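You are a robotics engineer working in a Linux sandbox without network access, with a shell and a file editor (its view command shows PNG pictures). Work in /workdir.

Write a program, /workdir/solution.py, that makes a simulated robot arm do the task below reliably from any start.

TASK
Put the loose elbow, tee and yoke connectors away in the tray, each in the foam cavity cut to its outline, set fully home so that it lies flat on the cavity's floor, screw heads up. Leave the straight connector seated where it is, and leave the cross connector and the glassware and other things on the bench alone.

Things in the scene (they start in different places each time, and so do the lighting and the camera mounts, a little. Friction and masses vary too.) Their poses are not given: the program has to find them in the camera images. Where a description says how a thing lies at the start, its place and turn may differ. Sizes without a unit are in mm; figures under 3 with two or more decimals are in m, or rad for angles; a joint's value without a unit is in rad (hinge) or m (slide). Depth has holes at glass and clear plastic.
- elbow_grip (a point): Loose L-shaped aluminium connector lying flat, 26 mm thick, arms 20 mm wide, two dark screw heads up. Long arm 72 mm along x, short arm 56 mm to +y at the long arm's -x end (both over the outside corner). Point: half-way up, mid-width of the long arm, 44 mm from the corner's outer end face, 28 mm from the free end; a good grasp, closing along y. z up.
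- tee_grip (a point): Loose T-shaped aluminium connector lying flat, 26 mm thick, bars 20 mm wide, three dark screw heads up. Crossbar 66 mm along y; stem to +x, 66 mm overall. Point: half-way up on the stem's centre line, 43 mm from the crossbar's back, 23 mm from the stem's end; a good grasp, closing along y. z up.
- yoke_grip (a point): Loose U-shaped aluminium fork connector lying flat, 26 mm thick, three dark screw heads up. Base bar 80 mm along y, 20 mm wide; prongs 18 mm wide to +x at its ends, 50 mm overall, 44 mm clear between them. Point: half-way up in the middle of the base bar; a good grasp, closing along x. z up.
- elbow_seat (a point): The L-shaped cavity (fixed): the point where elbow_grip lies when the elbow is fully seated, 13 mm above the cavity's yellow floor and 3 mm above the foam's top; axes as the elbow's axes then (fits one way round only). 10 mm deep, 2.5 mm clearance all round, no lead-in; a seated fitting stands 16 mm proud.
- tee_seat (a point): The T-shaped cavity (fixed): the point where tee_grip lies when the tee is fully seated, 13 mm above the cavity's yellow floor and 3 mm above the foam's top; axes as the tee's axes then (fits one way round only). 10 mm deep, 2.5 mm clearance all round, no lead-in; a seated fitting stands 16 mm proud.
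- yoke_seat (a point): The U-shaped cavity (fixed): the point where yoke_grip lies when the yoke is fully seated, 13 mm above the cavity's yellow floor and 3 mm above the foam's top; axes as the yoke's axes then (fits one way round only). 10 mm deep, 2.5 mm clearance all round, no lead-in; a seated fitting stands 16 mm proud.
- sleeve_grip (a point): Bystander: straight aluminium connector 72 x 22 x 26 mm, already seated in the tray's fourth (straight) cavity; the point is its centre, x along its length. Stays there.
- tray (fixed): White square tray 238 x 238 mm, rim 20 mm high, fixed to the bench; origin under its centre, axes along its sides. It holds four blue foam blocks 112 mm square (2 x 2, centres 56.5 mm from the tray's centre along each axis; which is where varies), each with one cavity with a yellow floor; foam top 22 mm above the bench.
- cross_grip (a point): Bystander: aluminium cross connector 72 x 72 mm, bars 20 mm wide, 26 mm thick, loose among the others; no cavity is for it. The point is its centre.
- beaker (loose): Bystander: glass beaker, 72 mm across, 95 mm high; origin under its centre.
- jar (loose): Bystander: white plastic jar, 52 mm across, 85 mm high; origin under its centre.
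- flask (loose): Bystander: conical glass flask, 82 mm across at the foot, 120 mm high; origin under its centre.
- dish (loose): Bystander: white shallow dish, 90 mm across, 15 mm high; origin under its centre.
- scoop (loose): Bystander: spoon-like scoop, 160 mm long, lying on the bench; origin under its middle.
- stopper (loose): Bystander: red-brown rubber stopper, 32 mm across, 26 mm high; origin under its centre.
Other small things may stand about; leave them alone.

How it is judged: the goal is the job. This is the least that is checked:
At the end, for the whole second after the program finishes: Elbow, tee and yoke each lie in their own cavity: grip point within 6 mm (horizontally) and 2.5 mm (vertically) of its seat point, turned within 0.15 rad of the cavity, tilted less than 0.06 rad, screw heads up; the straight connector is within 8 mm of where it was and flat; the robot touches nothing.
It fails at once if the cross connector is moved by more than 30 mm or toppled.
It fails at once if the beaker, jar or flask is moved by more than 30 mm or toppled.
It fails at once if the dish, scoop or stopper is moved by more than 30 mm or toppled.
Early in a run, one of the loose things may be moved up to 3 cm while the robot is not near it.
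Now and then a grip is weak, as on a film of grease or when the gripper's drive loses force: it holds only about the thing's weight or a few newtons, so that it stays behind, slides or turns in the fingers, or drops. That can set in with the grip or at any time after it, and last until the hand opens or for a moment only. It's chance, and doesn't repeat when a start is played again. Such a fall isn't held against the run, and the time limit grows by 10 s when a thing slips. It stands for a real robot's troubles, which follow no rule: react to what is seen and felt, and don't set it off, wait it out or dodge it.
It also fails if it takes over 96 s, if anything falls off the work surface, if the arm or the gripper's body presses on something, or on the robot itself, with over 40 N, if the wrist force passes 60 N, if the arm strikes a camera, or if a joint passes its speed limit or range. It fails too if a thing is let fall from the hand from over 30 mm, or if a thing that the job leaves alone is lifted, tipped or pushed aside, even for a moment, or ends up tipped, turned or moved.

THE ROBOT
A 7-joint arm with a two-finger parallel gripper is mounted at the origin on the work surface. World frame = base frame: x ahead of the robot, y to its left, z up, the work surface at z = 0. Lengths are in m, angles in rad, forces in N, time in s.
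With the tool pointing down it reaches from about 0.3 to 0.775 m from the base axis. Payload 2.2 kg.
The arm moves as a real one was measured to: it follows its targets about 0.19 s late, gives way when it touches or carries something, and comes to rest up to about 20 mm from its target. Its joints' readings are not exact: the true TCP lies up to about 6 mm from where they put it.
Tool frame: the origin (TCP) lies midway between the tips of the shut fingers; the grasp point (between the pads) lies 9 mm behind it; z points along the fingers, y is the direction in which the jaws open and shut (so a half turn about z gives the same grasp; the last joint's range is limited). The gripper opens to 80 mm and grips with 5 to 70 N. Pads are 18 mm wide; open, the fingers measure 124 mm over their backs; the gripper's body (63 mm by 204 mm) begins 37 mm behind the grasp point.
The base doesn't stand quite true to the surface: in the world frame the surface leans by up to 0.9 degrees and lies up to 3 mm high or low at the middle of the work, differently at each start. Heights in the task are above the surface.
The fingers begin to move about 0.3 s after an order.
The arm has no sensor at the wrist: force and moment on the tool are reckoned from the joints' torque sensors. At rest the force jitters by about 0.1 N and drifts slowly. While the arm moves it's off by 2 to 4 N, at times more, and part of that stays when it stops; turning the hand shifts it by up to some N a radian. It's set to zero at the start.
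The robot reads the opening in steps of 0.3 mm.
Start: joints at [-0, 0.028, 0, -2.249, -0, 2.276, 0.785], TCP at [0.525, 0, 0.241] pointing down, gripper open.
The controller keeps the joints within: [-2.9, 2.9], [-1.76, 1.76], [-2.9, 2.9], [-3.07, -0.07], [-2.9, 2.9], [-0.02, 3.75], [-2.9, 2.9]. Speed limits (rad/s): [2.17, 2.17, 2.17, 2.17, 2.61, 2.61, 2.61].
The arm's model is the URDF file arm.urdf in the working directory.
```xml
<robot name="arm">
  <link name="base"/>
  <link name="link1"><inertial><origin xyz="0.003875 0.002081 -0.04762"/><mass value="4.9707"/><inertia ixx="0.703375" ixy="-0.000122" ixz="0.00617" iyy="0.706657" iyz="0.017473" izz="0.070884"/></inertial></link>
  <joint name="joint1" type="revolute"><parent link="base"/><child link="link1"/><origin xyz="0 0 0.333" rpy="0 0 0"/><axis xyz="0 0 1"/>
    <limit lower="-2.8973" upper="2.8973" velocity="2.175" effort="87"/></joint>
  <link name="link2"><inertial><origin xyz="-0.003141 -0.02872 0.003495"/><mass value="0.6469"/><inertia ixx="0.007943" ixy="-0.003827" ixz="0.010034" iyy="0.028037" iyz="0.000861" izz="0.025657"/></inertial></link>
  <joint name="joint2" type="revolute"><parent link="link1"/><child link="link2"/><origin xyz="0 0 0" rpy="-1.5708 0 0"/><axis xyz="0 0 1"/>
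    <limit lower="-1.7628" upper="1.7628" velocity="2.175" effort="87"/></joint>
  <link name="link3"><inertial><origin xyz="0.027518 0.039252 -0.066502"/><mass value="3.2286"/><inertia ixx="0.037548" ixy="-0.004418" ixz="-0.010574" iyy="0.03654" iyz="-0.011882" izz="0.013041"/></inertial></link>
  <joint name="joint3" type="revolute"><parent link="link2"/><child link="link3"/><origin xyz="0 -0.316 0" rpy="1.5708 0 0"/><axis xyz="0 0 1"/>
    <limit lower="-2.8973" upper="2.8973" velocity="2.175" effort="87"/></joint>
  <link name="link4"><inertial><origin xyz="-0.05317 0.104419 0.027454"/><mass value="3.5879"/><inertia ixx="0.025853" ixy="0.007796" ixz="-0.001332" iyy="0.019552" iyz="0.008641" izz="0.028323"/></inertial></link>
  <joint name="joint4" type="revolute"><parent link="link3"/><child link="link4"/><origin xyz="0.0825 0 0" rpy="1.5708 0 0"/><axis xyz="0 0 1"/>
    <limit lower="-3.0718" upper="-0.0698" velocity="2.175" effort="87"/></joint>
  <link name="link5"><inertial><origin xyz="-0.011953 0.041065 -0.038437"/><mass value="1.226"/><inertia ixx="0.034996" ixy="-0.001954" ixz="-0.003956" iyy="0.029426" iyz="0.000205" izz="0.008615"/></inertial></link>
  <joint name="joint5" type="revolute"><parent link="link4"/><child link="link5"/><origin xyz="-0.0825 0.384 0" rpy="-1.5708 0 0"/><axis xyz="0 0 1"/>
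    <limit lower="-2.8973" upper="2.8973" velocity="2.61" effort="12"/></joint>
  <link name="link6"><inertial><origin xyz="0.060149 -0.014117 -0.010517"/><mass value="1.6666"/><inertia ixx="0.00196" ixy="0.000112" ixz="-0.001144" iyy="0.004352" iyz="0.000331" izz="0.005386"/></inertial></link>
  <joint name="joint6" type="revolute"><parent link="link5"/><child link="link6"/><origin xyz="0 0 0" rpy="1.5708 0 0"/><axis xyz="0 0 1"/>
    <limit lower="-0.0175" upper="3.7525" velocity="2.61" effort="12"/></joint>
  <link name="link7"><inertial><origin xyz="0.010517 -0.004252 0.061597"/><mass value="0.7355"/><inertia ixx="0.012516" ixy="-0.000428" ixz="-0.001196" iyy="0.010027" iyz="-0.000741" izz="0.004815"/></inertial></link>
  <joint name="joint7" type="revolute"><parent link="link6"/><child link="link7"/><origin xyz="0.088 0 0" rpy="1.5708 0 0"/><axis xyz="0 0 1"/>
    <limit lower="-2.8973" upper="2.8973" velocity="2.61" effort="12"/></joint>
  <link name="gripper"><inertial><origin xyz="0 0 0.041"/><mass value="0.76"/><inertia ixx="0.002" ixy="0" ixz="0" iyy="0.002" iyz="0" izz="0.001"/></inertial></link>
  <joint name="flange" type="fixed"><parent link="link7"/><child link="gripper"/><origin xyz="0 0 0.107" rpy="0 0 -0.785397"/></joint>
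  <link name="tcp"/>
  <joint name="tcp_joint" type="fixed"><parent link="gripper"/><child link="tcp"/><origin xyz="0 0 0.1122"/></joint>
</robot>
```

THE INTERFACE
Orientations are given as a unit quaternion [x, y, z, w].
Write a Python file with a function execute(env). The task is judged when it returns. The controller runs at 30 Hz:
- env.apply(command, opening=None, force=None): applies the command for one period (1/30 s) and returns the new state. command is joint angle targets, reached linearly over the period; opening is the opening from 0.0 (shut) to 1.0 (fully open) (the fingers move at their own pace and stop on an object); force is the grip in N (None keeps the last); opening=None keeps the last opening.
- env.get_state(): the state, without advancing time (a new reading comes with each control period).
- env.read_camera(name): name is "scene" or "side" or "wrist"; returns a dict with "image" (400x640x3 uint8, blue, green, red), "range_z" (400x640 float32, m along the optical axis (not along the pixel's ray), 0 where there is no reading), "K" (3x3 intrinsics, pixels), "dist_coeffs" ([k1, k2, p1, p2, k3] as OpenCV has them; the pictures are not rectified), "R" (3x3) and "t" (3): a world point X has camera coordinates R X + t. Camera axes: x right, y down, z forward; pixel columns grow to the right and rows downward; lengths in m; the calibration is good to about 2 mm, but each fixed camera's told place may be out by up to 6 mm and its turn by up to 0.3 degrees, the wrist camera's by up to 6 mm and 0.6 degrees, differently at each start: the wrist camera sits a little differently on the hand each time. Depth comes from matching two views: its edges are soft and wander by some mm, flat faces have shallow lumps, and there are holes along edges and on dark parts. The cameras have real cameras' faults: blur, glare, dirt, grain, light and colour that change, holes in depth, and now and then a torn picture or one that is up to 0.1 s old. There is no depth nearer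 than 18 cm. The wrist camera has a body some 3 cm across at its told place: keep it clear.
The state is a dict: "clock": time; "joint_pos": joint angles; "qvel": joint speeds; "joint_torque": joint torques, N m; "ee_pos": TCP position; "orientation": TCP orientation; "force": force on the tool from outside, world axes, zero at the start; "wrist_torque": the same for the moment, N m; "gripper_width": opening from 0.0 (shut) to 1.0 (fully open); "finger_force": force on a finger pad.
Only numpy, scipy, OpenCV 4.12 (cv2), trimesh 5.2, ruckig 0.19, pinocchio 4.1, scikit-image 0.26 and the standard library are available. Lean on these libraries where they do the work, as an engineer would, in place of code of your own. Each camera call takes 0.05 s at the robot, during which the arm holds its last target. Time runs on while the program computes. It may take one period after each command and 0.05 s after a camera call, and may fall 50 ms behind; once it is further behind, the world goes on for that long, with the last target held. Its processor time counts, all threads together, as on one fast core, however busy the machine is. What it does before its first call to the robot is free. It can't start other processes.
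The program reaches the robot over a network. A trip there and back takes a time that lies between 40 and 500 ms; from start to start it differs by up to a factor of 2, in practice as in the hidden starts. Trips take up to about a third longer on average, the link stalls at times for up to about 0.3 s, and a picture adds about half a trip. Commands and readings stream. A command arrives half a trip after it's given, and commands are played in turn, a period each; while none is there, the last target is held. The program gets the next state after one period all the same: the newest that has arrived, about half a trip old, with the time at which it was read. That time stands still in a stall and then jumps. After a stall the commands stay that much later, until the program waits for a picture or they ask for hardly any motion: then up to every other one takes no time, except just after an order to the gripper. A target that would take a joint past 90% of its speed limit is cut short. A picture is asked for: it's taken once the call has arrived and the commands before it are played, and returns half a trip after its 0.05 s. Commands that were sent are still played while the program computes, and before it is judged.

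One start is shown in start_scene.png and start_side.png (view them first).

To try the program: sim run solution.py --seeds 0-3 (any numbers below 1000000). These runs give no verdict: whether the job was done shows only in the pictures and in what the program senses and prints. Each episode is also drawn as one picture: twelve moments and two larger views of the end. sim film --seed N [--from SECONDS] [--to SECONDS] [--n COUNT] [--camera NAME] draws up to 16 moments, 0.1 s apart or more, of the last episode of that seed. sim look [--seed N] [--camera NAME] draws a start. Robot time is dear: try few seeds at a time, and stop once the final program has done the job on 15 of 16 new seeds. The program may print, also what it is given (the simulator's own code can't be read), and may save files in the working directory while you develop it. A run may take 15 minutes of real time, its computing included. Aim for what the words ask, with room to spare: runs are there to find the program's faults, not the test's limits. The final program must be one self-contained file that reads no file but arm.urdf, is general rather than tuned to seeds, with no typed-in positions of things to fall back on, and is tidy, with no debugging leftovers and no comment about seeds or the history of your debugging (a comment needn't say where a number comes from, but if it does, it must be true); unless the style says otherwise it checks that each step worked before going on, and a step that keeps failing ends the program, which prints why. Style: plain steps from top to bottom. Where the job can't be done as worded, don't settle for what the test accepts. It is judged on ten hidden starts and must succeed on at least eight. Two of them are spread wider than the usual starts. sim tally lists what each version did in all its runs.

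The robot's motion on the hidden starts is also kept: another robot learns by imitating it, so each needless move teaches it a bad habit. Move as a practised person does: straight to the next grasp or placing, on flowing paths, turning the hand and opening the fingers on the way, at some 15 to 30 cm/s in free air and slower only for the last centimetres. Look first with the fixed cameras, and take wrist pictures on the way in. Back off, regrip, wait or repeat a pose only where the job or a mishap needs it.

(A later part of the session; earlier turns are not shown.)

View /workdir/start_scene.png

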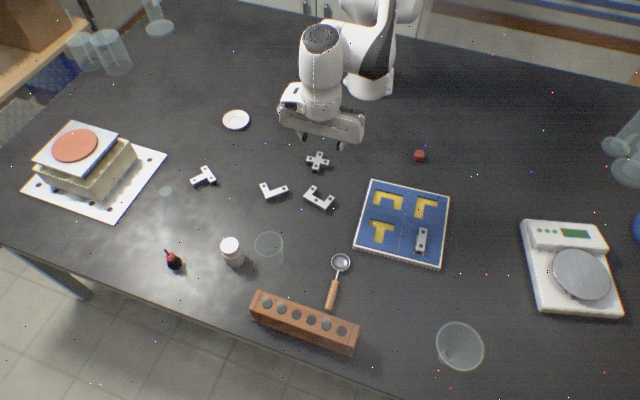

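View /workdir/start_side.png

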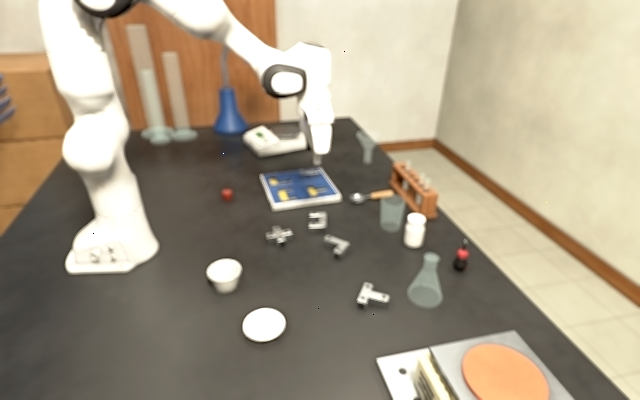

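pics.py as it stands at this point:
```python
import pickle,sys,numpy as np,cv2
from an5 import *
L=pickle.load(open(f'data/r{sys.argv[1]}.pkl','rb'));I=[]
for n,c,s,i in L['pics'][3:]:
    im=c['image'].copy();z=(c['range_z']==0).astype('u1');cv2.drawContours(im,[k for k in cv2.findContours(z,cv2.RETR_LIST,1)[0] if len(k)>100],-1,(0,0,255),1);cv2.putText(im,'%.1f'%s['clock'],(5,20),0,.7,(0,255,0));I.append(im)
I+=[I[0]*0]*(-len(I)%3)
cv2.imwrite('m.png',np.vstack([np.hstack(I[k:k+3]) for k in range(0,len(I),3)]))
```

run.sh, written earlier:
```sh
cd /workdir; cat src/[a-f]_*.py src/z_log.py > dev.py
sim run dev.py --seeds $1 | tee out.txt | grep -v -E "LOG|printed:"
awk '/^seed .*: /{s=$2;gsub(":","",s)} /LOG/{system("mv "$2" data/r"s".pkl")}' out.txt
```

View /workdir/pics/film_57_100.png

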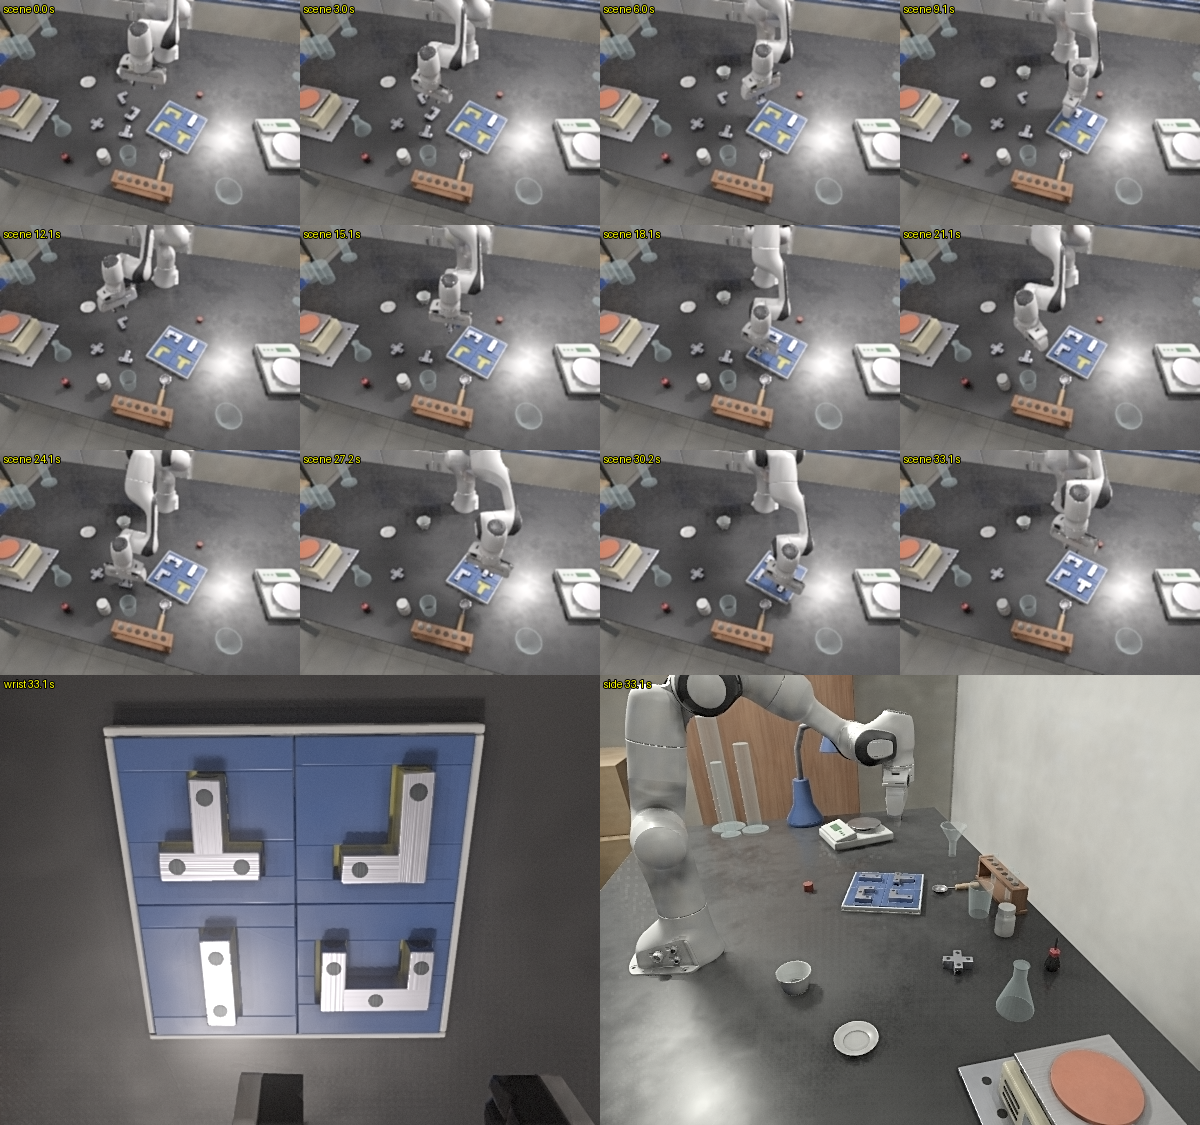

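```bash
cd /workdir && sim run solution.py --seeds 104-107
```

```text
seed 104: ran (33.62 s, 0.45 s of it while the program computed)
  peaks (forces smoothed over 0.04 s; joint_speed as a share of its limit): {'wrist_N': 6.61, 'joint_speed': 0.66}
  printed:
    Elbow, tee and yoke are seated.
seed 105: ran (33.52 s, 0.41 s of it while the program computed)
  peaks (forces smoothed over 0.04 s; joint_speed as a share of its limit): {'wrist_N': 6.61, 'joint_speed': 0.51}
  printed:
    Elbow, tee and yoke are seated.
seed 106: ran (44.57 s, 0.53 s of it while the program computed)
  peaks (forces smoothed over 0.04 s; joint_speed as a share of its limit): {'wrist_N': 7.0, 'joint_speed': 0.51}
  printed:
    The elbow has slipped out of the fingers.
    The elbow has slipped out of the fingers.
    Elbow, tee and yoke are seated.
seed 107: ran (34.35 s, 0.47 s of it while the program computed)
  peaks (forces smoothed over 0.04 s; joint_speed as a share of its limit): {'wrist_N': 8.11, 'joint_speed': 0.67}
  printed:
    Elbow, tee and yoke are seated.
seed 104 drawn, picture: /workdir/pics/film_61_104.png
seed 105 drawn, picture: /workdir/pics/film_61_105.png
seed 106 drawn, picture: /workdir/pics/film_61_106.png
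seed 107 drawn, picture: /workdir/pics/film_61_107.png
4 run
```

```bash
cd /workdir && sim run solution.py --seeds 108-111
```

```text
seed 108: ran (33.43 s, 0.45 s of it while the program computed)
  peaks (forces smoothed over 0.04 s; joint_speed as a share of its limit): {'wrist_N': 6.87, 'joint_speed': 0.56}
  printed:
    Elbow, tee and yoke are seated.
seed 109: ran (36.94 s, 0.45 s of it while the program computed)
  peaks (forces smoothed over 0.04 s; joint_speed as a share of its limit): {'wrist_N': 6.87, 'joint_speed': 0.66}
  printed:
    Elbow, tee and yoke are seated.
seed 110: ran (33.95 s, 0.52 s of it while the program computed)
  peaks (forces smoothed over 0.04 s; joint_speed as a share of its limit): {'wrist_N': 5.87, 'joint_speed': 0.55}
  printed:
    Elbow, tee and yoke are seated.
seed 111: ran (47.04 s, 0.84 s of it while the program computed)
  peaks (forces smoothed over 0.04 s; joint_speed as a share of its limit): {'wrist_N': 6.04, 'joint_speed': 0.69}
  printed:
    The tee has slipped out of the fingers.
    The elbow is not where it was seen.
    Elbow, tee and yoke are seated.
seed 108 drawn, picture: /workdir/pics/film_65_108.png
seed 109 drawn, picture: /workdir/pics/film_65_109.png
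seed 110 drawn, picture: /workdir/pics/film_65_110.png
seed 111 drawn, picture: /workdir/pics/film_65_111.png
4 run
```

View /workdir/pics/film_65_111.png

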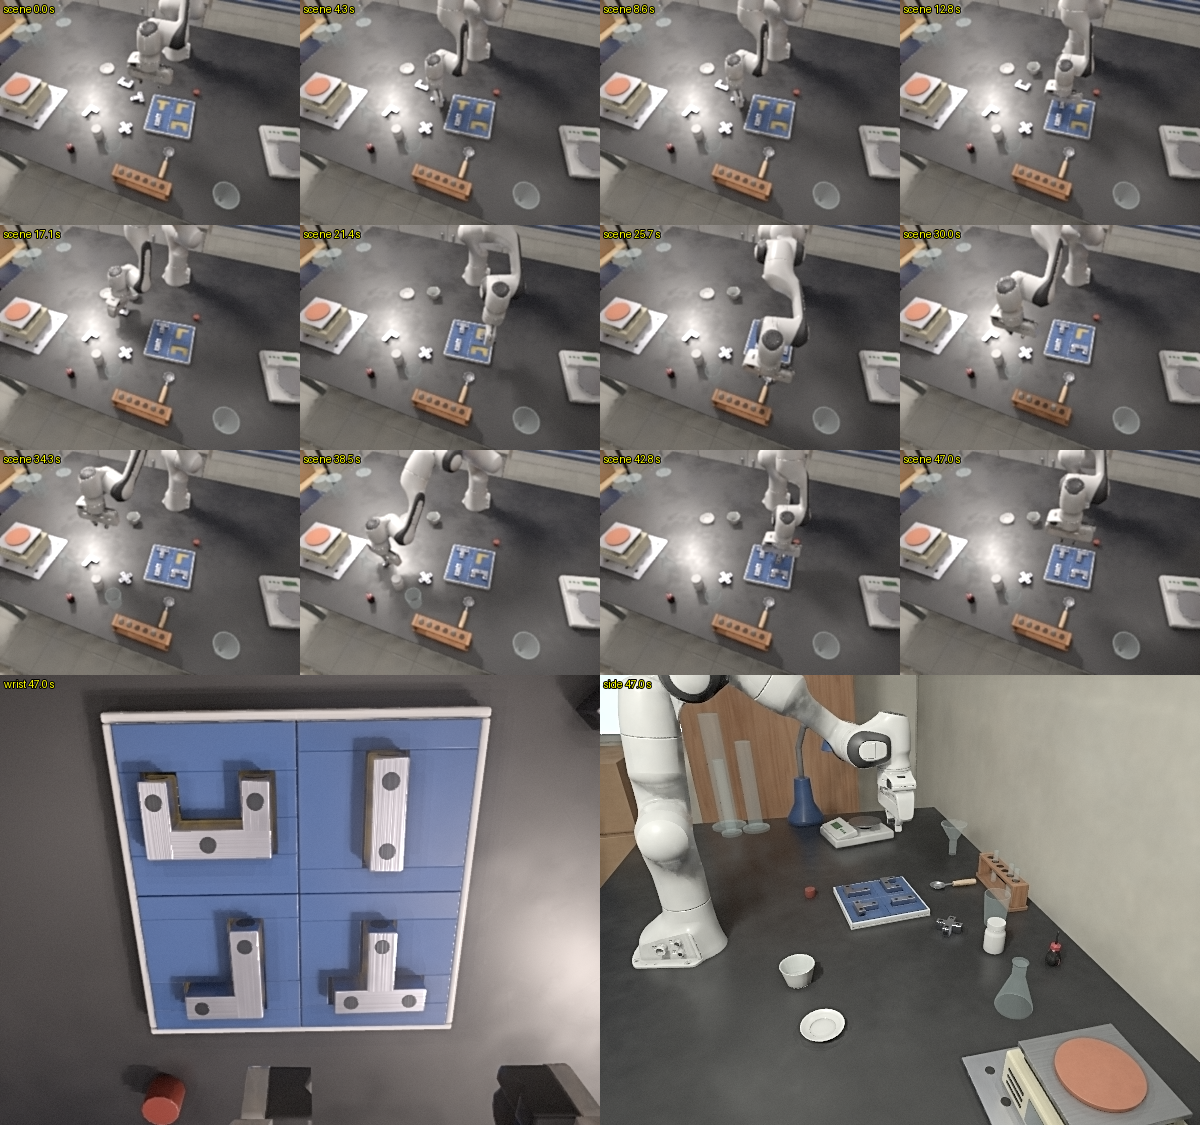

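```bash
cd /workdir && export OMP_NUM_THREADS=1 OPENBLAS_NUM_THREADS=1; cp pics/film_65_111.png ff/final_111.png; bash run.sh 111 | cut -c1-170; python pics.py 111
```

View /workdir/m.png

```text
seed 111: ran (43.95 s, 1.03 s of it while the program computed)
  peaks (forces smoothed over 0.04 s; joint_speed as a share of its limit): {'wrist_N': 6.49, 'joint_speed': 0.69}
      4.5 tee grip [ -5.1  -0.1 -12.2] err [-0.1  0.   0.3  0.1] moved [5. 4.] room [50. 46. 33. 50.] sw 0.0 ff 50
      6.5  inhand [ 0.7  0.6 -0.2 -9.9 -1.9] hover err [-0.1 -0.5  0.7  6.1]
      8.5  release err [ 1.   0.1  3.8 -0.4]
     13.4 yoke grip [  0.2  -0.5 -12.5] err [-0.1  0.5 -0.   0.7] moved [24. -7.] room [37. 41. 20. 50.] sw 0.0 ff 50
     16.9  inhand [-0.2  0.4 -0.4 -9.3  3.1] hover err [-0.5  0.5 -0.9 -7.9]
     18.9  release err [ 0.1 -0.4  3.9  1. ]
    The elbow is not where it was seen.
     21.6  SEARCH elbow [[0.8   0.148 0.026]]
     32.0  found [ 0.641 -0.318  0.026] [-0.  0.]
     35.0 elbow grip [ -4.3   0.7 -12.1] err [0.8 0.5 0.4 1. ] moved [ 0. -1.] room [35. 35. 20. 24.] sw 0.0 ff 50
     38.1  inhand [-0.2  0.9  0.1  2.9 -0.3] hover err [-0.1  0.7  1.1 -0.2]
     40.1  release err [1.  0.5 3.7 0.1]
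     42.4  final elbow z [36.8 38.1 39. ] valid 0.99 screws True
     42.4  final tee z [37.1 38.  39. ] valid 0.97 screws True
     42.4  final yoke z [37.3 38.2 39.4] valid 1.0 screws True
    Elbow, tee and yoke are seated.
seed 111 drawn, picture: /workdir/pics/film_66_111.png
1 run
```

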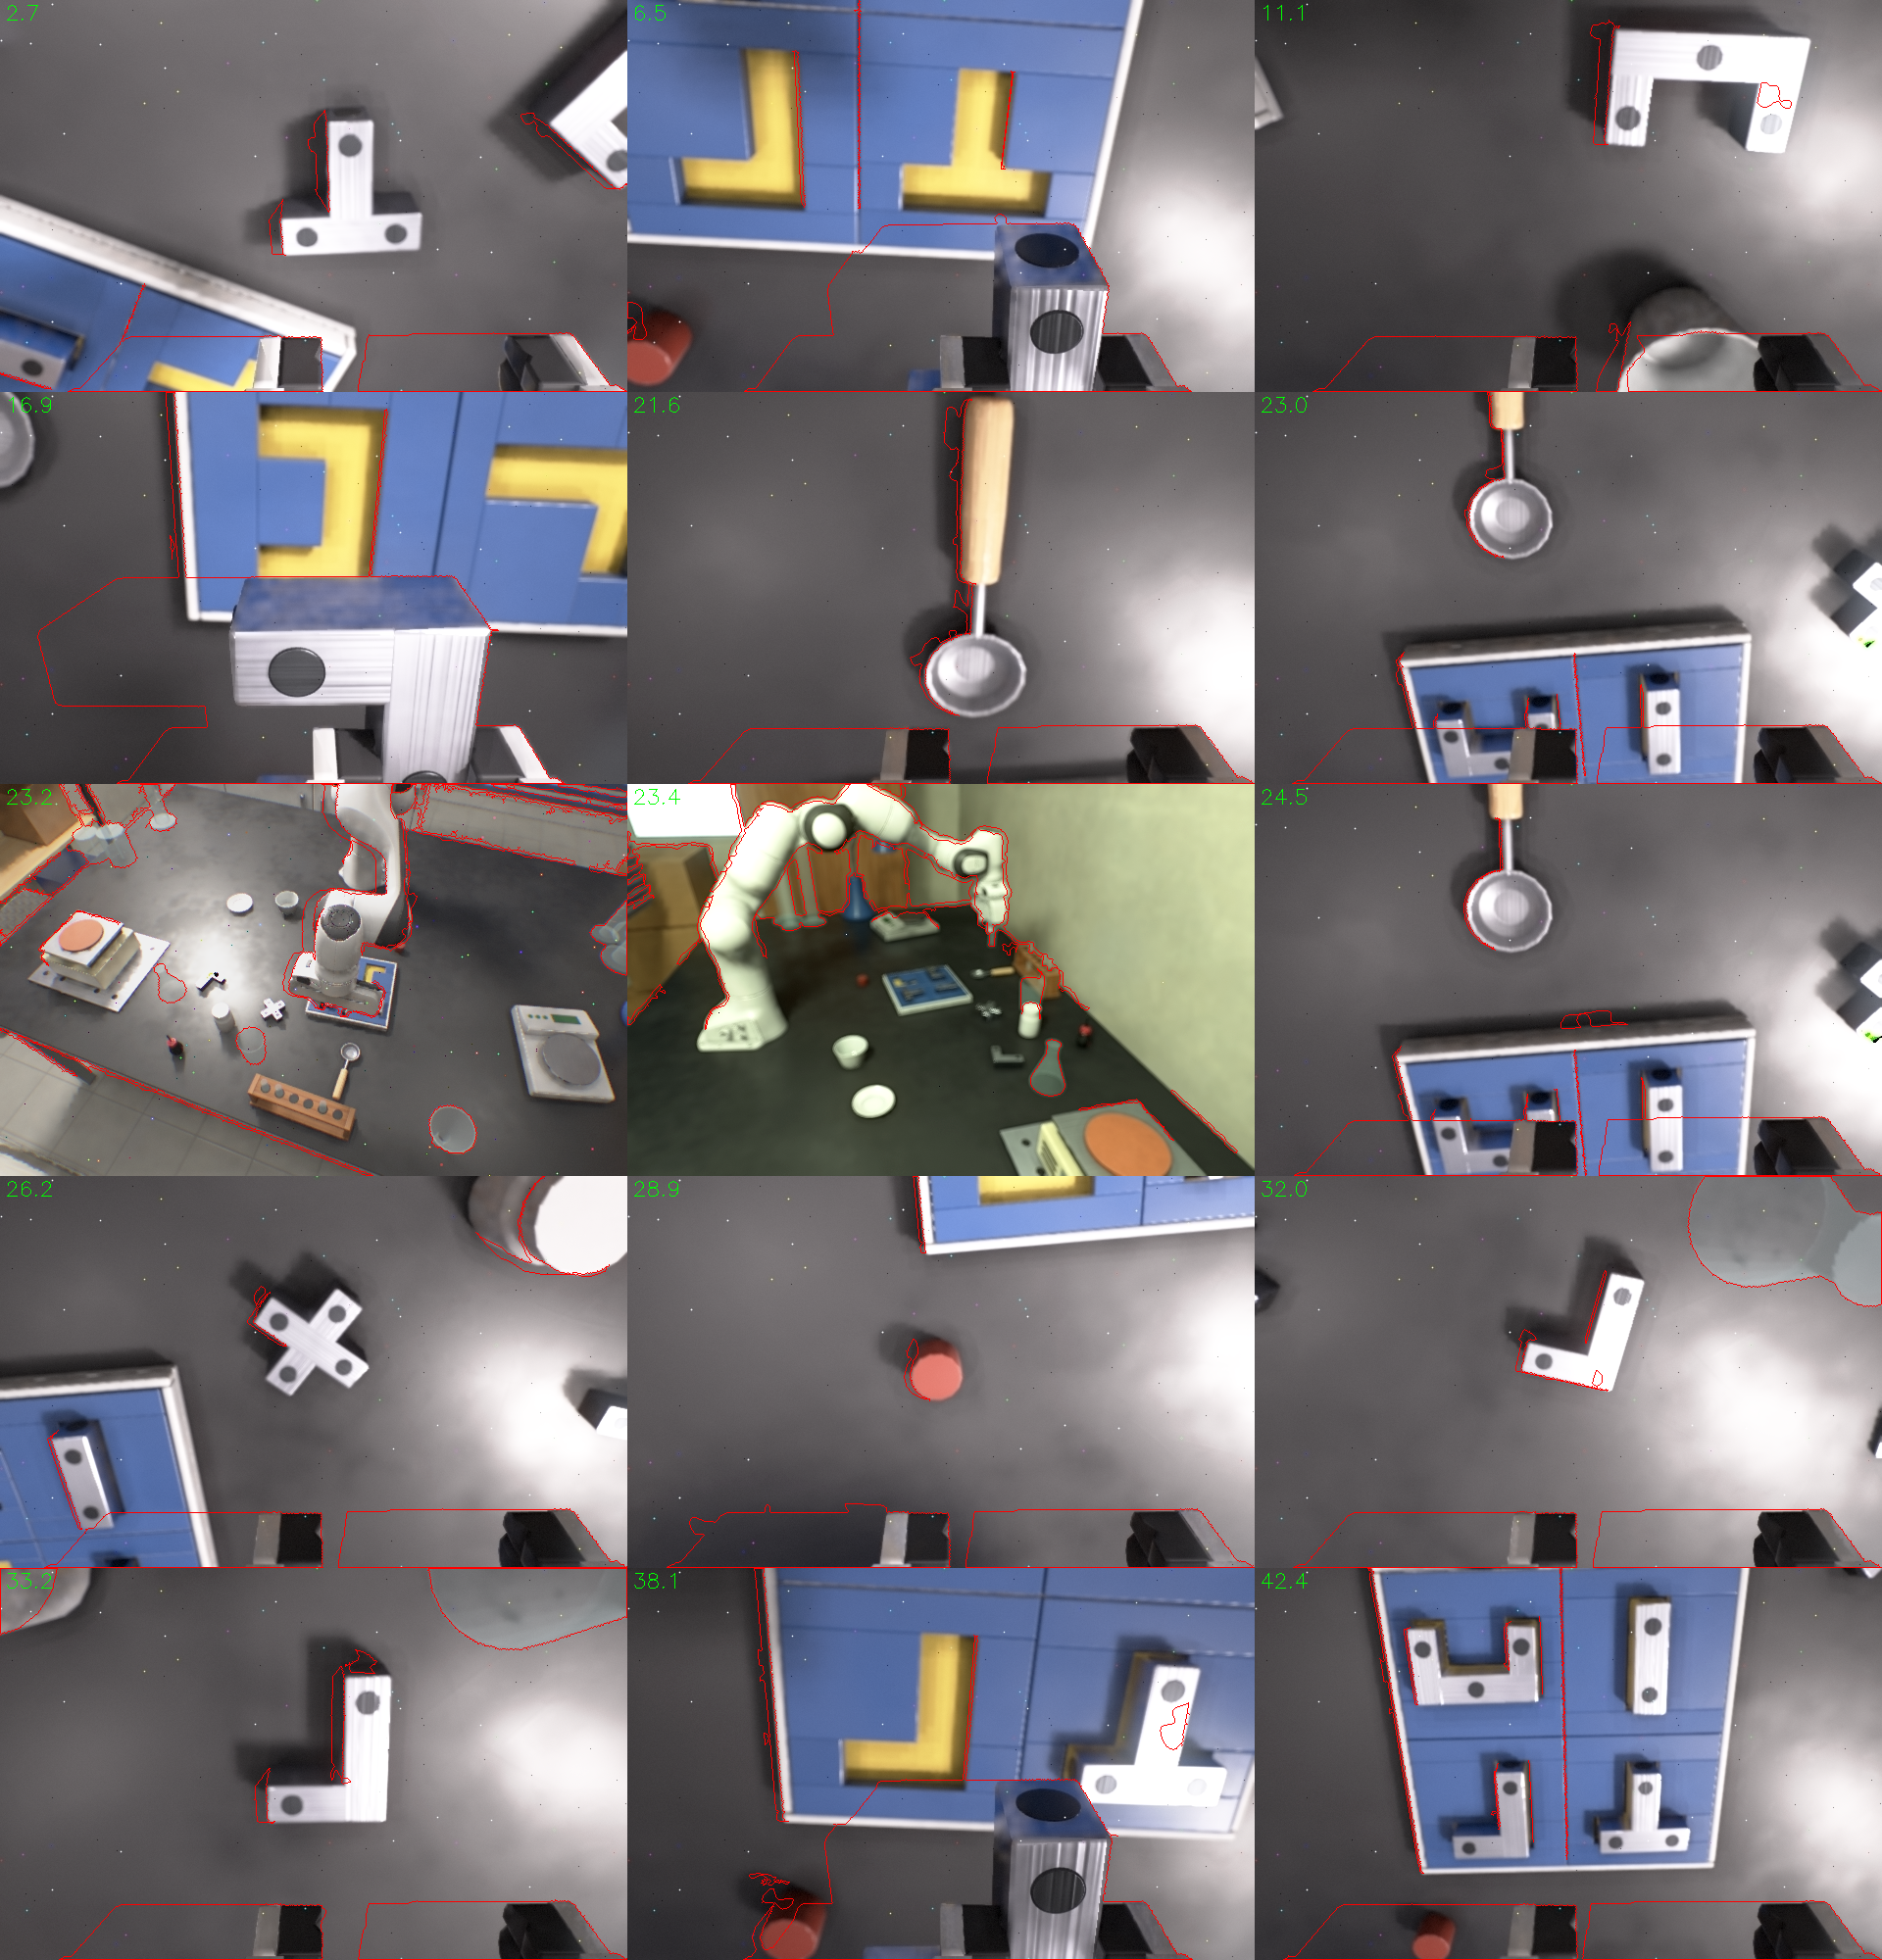

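```bash
cd /workdir && export OMP_NUM_THREADS=1 OPENBLAS_NUM_THREADS=1; cat t_survey.py; ls data | head -80; cat > t_ev.py <<'E'
from lib import *
import pickle,sys
rows=[]
for s in sys.argv[1:]:
    L=pickle.load(open(f'data/r{s}.pkl','rb'));sc,si=View(L['pics'][0][1]),View(L['pics'][1][1]);line_up(sc,si,find_bench([sc,si]));ims=[]
    for v in (sc,si):
        col=v.colour_at(at_height(PLAN,THICKNESS)).astype('u1');h=v.hit_at(at_height(PLAN,THICKNESS))[...,2]
        hm=cv2.applyColorMap(np.uint8(np.clip(np.nan_to_num(h)/.04*255,0,255)),cv2.COLORMAP_JET);hm[np.isnan(h)]=0
        ims.append(np.hstack([col[30:,40:290],hm[30:,40:290]]))
    rows.append(np.vstack(ims))
cv2.imwrite('m.png',cv2.resize(np.vstack(rows),None,fx=3.5,fy=3.5,interpolation=cv2.INTER_NEAREST))
E
python t_ev.py 111
```

View /workdir/m.png

```text
import pickle,glob,time,sys
exec(open('src/a_head.py').read()+open('src/b_survey.py').read())
sets=[]
for s in range(6,20):
    D=pickle.load(open(f'data/s{s}.pkl','rb'));sets.append((s,D['scene'],D['side']))
for f in sorted(glob.glob('data/c_*'))+['data/id.pkl']:
    p=pickle.load(open(f,'rb'))[1];sets.append((f[-7:],p[0][1],p[1][1]))
out=[]
for s,a,b in sets:
    T=[time.process_time()];tk=lambda:T.append(time.process_time())
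    sc,sd=View(a),View(b);tk();bench=find_bench([sc,sd]);line_up(sc,sd,bench);tk();tray=find_tray(sc);tk();seats=find_seats(sc,tray);tk();parts=find_parts(sc,sd,tray);tk();obs=find_obstacles([sc,sd],parts);tk()
    print(s,np.round(np.diff(T),3),list(parts),list(seats),len(obs))
    g=grid(.22,.85,-.45,.53,.0016);im=sc.colour_at(at_height(g,.024)).astype('u1')
    px=lambda p:((p[...,:2]-g[0,0])/.0016)[...,::-1].round().astype('i4')
    for o in obs:
        cv2.circle(im,tuple(px(o)),0 if o[2]<.05 else 1,(0,255,255) if o[2]<.05 else (0,0,255) if o[2]>.08 else (255,0,255),-1)
    for n,P in list(parts.items())+list(seats.items()):cv2.polylines(im,[px(transform(P,at_height(OUTLINE[n],0.)))],True,(0,200,0),1)
    cv2.polylines(im,[px(transform(tray,np.array([[1,1,0],[1,-1,0],[-1,-1,0],[-1,1,0]])*.119))],True,(0,200,0),1);cv2.putText(im,str(s),(5,20),0,.7,(0,255,0));out.append(im)
for k in (0,1):cv2.imwrite(f'm{k}.png',np.vstack([np.hstack(out[9*k+i:9*k+i+3]) for i in (0,3,6)]))
c_1799223929132.pkl
c_1799223929167.pkl
c_1799223929227.pkl
id.pkl
id2.pkl
k_0.1078.pkl
k_0.1144.pkl
k_0.1617.pkl
r10.pkl
r11.pkl
r111.pkl
r12.pkl
r13.pkl
r14.pkl
r15.pkl
r16.pkl
r17.pkl
r19.pkl
r2.pkl
r20.pkl
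r21.pkl
r22.pkl
r23.pkl
r24.pkl
r25.pkl
r26.pkl
r27.pkl
r6.pkl
r7.pkl
r8.pkl
s10.pkl
s11.pkl
s12.pkl
s13.pkl
s14.pkl
s15.pkl
s16.pkl
s17.pkl
s18.pkl
s19.pkl
s6.pkl
s7.pkl
s8.pkl
s9.pkl
```

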